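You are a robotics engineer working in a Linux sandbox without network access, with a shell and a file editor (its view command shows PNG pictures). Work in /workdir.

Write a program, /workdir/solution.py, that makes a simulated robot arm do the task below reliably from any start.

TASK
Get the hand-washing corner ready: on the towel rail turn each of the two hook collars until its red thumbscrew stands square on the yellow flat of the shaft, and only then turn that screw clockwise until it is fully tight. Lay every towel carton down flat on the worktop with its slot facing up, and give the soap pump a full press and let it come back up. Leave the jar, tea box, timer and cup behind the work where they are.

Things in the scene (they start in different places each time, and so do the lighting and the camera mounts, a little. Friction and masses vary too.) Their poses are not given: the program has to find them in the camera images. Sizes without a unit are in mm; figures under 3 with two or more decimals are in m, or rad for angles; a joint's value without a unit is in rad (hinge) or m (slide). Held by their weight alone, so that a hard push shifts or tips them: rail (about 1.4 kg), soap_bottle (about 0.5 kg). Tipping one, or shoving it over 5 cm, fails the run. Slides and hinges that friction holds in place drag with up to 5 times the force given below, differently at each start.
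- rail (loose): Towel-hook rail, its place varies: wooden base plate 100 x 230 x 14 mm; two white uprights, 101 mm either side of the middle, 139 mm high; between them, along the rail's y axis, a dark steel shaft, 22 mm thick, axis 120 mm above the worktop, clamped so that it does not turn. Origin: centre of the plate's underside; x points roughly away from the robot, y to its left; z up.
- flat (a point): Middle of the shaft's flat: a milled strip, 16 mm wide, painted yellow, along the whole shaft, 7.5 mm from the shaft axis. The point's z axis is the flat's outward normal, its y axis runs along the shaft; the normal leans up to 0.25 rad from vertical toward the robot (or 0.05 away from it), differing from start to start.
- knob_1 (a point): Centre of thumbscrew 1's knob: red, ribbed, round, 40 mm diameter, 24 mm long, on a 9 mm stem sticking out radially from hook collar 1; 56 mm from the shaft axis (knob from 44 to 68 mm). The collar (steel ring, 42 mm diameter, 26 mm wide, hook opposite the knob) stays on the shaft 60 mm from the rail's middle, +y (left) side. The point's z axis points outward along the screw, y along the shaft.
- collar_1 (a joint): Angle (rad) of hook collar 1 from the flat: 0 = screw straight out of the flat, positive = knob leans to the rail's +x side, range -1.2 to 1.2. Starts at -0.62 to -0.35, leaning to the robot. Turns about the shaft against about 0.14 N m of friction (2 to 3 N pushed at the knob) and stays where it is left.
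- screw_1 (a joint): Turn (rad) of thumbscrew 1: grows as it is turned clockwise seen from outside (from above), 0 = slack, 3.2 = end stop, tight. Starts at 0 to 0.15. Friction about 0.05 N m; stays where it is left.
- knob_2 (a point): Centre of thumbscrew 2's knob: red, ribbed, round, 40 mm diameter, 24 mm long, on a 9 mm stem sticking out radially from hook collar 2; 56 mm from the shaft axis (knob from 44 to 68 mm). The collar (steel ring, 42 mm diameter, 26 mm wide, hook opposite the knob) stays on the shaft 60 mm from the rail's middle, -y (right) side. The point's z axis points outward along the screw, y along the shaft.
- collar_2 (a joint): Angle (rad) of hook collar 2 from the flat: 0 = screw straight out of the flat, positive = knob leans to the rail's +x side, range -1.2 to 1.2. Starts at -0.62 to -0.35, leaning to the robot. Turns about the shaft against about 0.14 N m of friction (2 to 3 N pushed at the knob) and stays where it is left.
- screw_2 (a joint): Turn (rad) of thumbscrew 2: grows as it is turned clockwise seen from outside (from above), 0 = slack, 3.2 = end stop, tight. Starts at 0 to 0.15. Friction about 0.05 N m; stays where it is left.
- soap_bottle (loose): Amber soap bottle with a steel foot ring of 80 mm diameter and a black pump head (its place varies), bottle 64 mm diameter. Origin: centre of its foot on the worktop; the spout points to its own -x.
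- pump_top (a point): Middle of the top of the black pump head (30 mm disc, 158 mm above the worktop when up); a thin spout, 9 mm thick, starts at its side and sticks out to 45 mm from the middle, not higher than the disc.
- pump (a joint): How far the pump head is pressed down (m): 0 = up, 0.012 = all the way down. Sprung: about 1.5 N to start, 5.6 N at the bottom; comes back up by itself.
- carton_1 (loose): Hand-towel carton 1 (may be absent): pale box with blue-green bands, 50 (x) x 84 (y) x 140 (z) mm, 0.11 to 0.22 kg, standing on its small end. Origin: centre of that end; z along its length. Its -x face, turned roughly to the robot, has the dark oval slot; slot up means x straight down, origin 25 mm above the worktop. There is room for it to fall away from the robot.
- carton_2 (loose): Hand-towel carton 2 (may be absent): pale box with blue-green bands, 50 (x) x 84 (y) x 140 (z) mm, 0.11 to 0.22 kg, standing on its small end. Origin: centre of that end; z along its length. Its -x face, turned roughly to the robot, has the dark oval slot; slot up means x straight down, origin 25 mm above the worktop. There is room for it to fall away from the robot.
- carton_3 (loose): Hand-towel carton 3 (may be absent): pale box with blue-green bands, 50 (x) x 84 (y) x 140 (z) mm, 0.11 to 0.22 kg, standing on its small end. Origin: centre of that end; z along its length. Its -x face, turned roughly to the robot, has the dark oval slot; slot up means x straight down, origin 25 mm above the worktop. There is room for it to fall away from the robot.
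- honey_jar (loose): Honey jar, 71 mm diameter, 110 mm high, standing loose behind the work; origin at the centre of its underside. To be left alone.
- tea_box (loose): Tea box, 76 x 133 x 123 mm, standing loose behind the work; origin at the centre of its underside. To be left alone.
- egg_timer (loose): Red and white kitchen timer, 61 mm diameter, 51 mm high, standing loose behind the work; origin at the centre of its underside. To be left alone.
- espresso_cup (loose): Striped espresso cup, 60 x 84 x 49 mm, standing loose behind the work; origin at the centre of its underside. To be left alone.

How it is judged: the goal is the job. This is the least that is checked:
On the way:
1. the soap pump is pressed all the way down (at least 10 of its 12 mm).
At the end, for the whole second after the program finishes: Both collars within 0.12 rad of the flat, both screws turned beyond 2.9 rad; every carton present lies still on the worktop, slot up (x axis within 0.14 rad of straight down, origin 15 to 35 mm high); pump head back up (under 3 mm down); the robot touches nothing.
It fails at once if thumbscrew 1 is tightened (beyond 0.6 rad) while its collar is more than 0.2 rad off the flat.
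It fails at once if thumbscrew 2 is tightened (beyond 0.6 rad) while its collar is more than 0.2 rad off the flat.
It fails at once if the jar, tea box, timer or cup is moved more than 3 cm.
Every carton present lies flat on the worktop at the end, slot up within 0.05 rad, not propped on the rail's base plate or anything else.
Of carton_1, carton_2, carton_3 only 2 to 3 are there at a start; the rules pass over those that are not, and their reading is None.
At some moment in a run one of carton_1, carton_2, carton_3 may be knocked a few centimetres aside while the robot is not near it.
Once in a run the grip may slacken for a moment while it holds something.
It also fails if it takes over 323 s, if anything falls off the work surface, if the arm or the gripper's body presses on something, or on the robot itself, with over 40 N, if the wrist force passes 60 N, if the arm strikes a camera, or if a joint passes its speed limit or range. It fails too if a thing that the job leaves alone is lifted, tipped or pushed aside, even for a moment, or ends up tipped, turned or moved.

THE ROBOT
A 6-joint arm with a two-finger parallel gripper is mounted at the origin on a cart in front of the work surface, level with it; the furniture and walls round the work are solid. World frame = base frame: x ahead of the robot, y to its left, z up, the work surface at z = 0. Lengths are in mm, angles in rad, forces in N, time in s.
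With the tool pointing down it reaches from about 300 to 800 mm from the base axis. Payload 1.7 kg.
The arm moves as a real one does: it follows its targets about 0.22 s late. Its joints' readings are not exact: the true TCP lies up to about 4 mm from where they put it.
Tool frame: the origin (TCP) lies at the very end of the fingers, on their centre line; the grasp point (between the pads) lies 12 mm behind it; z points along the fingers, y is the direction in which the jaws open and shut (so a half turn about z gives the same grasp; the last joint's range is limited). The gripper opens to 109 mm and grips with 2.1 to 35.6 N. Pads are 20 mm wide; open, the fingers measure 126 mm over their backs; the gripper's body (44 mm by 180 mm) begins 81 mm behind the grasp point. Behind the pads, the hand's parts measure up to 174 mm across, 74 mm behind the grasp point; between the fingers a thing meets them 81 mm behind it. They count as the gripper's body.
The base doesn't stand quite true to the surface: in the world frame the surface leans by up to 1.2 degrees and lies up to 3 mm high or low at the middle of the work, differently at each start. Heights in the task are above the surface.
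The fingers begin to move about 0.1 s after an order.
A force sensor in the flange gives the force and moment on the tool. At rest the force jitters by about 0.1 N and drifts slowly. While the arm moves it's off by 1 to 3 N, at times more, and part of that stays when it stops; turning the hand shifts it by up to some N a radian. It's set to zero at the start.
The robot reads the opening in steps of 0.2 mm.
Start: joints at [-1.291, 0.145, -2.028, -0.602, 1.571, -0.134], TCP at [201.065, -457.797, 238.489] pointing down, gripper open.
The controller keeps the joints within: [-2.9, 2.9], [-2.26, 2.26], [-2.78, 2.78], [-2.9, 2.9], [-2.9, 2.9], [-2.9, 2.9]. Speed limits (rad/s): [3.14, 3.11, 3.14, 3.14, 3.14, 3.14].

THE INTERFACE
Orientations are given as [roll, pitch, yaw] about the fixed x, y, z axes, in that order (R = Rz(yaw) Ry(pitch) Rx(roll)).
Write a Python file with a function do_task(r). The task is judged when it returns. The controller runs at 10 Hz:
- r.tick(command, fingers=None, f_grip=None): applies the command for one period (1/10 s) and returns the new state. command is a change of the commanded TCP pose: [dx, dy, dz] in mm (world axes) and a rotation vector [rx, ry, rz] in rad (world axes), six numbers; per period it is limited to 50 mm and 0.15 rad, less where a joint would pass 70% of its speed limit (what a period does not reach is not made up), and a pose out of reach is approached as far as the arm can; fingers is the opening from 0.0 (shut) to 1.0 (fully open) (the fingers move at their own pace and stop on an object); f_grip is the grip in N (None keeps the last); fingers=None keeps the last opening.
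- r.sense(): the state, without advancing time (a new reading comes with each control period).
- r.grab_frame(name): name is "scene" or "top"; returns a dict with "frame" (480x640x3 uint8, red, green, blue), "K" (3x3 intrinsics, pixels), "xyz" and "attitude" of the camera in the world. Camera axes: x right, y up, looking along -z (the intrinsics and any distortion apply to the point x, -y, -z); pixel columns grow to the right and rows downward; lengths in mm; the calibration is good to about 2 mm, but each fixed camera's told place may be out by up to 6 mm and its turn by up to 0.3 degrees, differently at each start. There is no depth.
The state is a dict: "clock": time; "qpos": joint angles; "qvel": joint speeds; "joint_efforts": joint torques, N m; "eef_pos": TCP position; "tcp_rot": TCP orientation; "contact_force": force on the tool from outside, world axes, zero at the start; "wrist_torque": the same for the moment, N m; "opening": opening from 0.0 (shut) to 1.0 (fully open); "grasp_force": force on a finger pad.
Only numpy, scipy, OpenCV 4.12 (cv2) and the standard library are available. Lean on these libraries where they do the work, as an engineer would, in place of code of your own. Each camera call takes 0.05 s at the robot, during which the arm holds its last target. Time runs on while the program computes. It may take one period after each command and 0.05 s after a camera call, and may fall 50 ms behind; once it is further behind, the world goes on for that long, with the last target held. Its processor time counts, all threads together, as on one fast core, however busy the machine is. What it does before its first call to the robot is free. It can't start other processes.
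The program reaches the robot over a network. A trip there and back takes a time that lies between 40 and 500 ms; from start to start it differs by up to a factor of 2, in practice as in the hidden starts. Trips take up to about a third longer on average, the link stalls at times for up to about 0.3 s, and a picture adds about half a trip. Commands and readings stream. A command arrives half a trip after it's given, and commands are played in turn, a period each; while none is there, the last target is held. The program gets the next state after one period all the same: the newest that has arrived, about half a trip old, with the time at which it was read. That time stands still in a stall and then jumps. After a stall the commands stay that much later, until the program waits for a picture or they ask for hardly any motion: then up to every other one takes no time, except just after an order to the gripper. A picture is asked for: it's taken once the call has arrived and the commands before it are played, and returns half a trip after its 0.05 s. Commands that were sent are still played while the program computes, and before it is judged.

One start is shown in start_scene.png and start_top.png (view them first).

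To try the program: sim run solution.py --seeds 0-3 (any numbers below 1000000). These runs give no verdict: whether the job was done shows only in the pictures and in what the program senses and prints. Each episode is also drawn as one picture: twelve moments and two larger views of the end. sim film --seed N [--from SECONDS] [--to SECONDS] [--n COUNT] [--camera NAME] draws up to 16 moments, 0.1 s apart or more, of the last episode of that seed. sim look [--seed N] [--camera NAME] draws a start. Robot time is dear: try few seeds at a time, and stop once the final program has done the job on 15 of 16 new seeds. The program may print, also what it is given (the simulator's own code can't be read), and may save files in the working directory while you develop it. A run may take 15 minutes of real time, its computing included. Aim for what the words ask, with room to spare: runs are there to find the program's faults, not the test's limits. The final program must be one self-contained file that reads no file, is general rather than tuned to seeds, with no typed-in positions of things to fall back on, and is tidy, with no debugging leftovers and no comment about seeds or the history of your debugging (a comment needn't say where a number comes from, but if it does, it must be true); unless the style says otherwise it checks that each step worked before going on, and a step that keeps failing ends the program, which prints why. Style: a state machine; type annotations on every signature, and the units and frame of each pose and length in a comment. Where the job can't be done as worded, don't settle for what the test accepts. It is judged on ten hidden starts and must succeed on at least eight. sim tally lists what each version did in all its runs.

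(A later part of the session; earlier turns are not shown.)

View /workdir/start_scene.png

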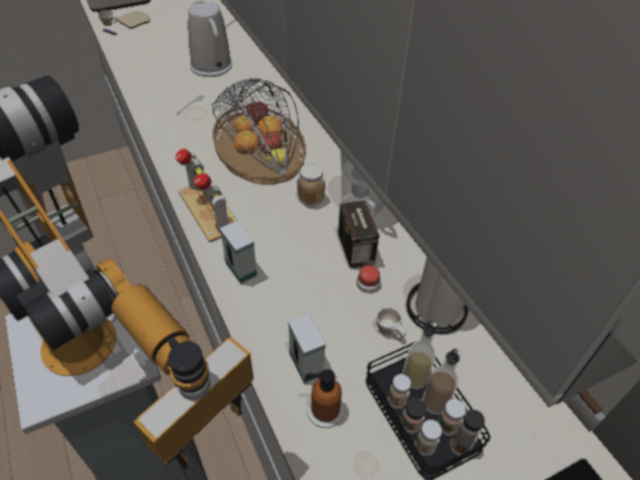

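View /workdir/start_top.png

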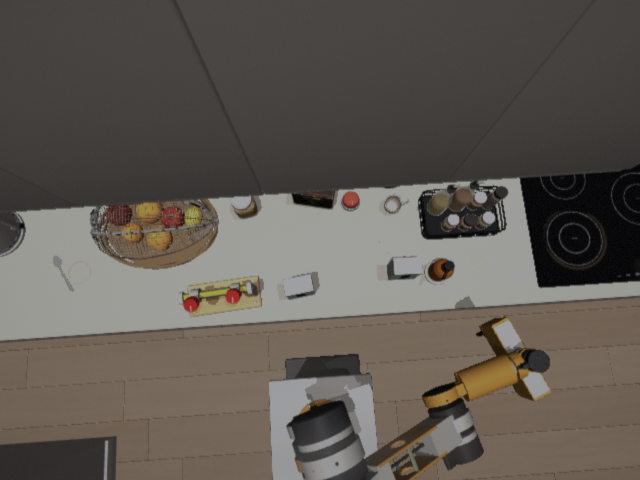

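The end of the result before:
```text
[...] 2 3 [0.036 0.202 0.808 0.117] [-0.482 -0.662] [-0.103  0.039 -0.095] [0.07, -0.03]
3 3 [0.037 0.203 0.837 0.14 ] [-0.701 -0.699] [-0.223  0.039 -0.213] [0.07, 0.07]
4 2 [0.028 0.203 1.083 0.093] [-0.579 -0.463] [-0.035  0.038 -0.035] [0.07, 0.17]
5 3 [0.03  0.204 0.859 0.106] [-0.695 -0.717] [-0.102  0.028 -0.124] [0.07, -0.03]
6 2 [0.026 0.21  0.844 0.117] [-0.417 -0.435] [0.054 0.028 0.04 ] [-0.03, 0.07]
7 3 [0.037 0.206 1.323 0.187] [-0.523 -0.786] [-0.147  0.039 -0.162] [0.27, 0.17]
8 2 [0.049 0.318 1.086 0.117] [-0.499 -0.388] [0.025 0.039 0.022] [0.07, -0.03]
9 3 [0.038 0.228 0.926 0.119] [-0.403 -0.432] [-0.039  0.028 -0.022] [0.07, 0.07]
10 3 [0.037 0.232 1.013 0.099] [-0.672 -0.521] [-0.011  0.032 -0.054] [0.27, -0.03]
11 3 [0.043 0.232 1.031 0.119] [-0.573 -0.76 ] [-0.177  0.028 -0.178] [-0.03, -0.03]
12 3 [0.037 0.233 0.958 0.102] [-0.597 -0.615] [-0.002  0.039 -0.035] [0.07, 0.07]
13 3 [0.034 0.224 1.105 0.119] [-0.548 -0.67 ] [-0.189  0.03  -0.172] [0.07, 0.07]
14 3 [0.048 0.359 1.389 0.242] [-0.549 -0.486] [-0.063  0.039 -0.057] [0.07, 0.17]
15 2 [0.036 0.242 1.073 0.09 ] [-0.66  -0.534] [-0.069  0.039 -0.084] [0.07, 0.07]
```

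```bash
cd /workdir; time sim run dev/full.py --seeds 0
```

```text
seed 0: ran (169.46 s, 1.62 s of it while the program computed)
  peaks (forces smoothed over 0.04 s; joint_speed as a share of its limit): {'wrist_N': 26.55, 'joint_speed': 0.69}
  printed:
    0.0 SURVEY
       cand False [428.24  47.3   -2.72] -0.08 0.62 0.093 0.04
       cand False [ 442.6  -121.09   -6.97] 0.09 0.6 0.093 0.04
       cand False [ 436.01 -286.78   -8.56] 0.07 0.6 0.104 -0.26
       cand False [ 679.24 -305.33    3.47] -0.53 0.36 -0.036 0.29
       cand False [475.28 242.65   3.44] 0.44 0.34 -0.103 -0.57
       Rail(centre=array([436.59, 325.73, 120.  ]), yaw=0.30462378718600946, leans=array([-0.51, -0.75])) [ 439. -438.  158.] [ 5.04 -7.05 -7.67]
    0.0 LAY_CARTON
       still 0.5 0.35
       width 84.07469203897776 Carton(base=array([ 480.99, -288.04,    0.  ]), yaw=np.float64(-0.028146854242674046), lying=True, score=0.0) [ 0.5  -0.66  1.75]
       down 84.07469203897776 [-5.91 -1.3  -0.27] [-0.19  2.5   1.18]
    8.5 LAY_CARTON
       still 0.52 0.38
       width 84.2480419194705 Carton(base=array([ 487.6 , -121.54,    0.  ]), yaw=np.float64(-0.010006768104044592), lying=True, score=0.0) [ 0.56 -0.56  1.72]
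       down 84.07469203897776 [-9.31 -1.69  5.11] [-1.18  2.2   1.28]
    16.3 LAY_CARTON
       still 0.6 0.48
       width 84.42139179996323 Carton(base=array([473.23,  48.29,   0.  ]), yaw=np.float64(0.02192739688348569), lying=True, score=0.0) [ 0.55 -0.56  1.61]
       down 84.2480419194705 [-12.31  -3.1   12.97] [-0.31  0.71  2.14]
    24.5 CHECK_CARTONS
       cand True [ 494.43 -119.89   -6.19] -0.03 0.54 0.124 0.74
       cand True [483.19  52.39  -4.83] 0.0 0.56 0.125 0.71
       cand True [ 484.83 -286.44  -11.62] -0.04 0.53 0.145 0.76
       cand True [ 618.4  -331.47   -3.11] 0.0 0.39 -0.008 -0.91
       cand True [ 665.49 -330.58    3.99] -0.01 0.37 -0.003 -1.06
       cand False [ 679.28 -305.29    3.84] -0.53 0.36 -0.035 0.29
       cand False [ 484.21 -143.3    -8.71] 1.1 0.35 0.074 0.15
       cand False [351.83 331.58   4.68] -0.17 0.33 -0.013 0.11
    28.4 FEEL_SHAFT
       flat [-0.25 -0.09] [0.43 0.  ] [ 0.13  0.23  7.33 10.07  9.79  0.62]
       lean -0.094 0.039 [-0.51 -0.75] -> -0.126 [0.07, -0.03]
       resync [ 0.11 -0.42  0.8 ] [ 2.05  0.42 -0.05]
       centre 19.0 19.24 19.24 -4.26 -0.12
       felt [-0.47 -0.25  1.52]
    47.3 TURN_COLLARS
       knob 52.9 39.87047251332965 [4.23 1.59 6.45]
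       rolled 56.4 39.52377275234418 [ 0.7  -0.47  7.44] [-0.39 -0.97  0.19] [1.2  0.44 1.59]
       resync [ 2.04 11.58 -1.61] [-15.07  48.08   1.17]
       knob 65.0 39.87047251332965 [ 0.84 -0.58  2.91]
       rolled 69.7 39.52377275234418 [-6.45 -4.42 18.64] [-2.15 -0.01 -0.46] [2.2  0.19 1.23]
    70.9 CHECK_COLLARS
       flat [-0.19 -0.12] [0.43 0.  ] [-0.05  1.36  7.44 10.65  9.95  0.65]
       Rail(centre=array([441.07, 328.04, 121.52]), yaw=0.33242745618275765, leans=array([-0.12, -0.21])) [ 0.   -0.08] (-0.12240494671514293, 0.039300255477428436)
    74.7 TURN_COLLARS
       knob 82.7 40.56387203530061 [-2.24 -0.51  2.61]
       rolled 84.7 40.043822393822396 [-6.02 -2.65 15.04] [-1.84  0.32 -0.63] [ 0.63 -0.4  -0.65]
    85.9 CHECK_COLLARS
       flat [-0.26 -0.1 ] [0.43 0.  ] [ 0.41 -0.31  7.36 10.01  9.87  0.62]
       Rail(centre=array([441.33, 327.25, 121.52]), yaw=0.2833865539529695, leans=array([-0.18, -0.05])) [-0.05  0.07] (-0.10362034664999796, 0.039301931858062744)
    90.0 TURN_COLLARS
       knob 98.1 39.87047251332965 [0.38 0.82 0.4 ]
       rolled 99.9 39.52377275234418 [-2.33 -0.01  0.83] [ 0.13  0.25 -0.31] [-0.07 -0.09 -0.19]
       knob 106.3 39.87047251332965 [-1.04  0.16  2.24]
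       rolled 108.4 39.52377275234418 [-5.57  3.44 11.22] [-0.58  0.66 -0.22] [ 1.98 -0.92 -0.21]
    109.6 CHECK_COLLARS
       flat [-0.22 -0.09] [0.43 0.  ] [ 0.21  0.52  7.4  10.39  9.71  0.63]
       Rail(centre=array([443.54, 327.  , 121.52]), yaw=0.3127057810494275, leans=array([-0.11, -0.16])) [ 0.02 -0.03] (-0.09063265419845772, 0.0393000990152359)
    113.5 TIGHTEN_SCREWS
       centre 38.0 40.74 40.22 4.01 1.11
       centre 38.0 40.74 40.74 -3.6 -1.37
       centre 38.0 40.04 40.04 3.01 1.02
       centre 38.0 40.04 40.04 -2.02 -1.02
    TIGHTEN_SCREWS: the fingers could not be centred
    137.2 CHECK_COLLARS
       flat [-0.2  -0.12] [0.43 0.  ] [ 0.19  0.45  7.41 10.49  9.96  0.63]
       Rail(centre=array([442.99, 329.53, 121.52]), yaw=0.30804944543383866, leans=array([-0.11, -0.16])) [ 0.02 -0.03] (-0.12095587556432492, 0.0393005907535553)
    140.8 TIGHTEN_SCREWS
       centre 38.0 40.74 40.56 4.49 1.28
       centre 38.0 40.04 40.04 -2.15 -1.02
       resync [0.16 0.13 0.51] [ 0.57 -0.76 -0.  ]
       centre 38.0 40.39 40.04 2.59 1.02
       resync [-0.1  -0.09 -0.55] [-0.65  0.84 -0.01]
       centre 38.0 40.04 40.04 -2.54 -1.02
       resync [0.11 0.08 0.52] [ 0.65 -0.84  0.  ]
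    TIGHTEN_SCREWS: the fingers could not be centred
    168.0 CHECK_COLLARS
    Stopped: CHECK_COLLARS keeps failing: the fingers could not be centred
    id 296266
seed 0 drawn, picture: /workdir/pics/film_21_0.png
1 run

real	4m30.981s
user	0m0.051s
sys	0m0.008s
```

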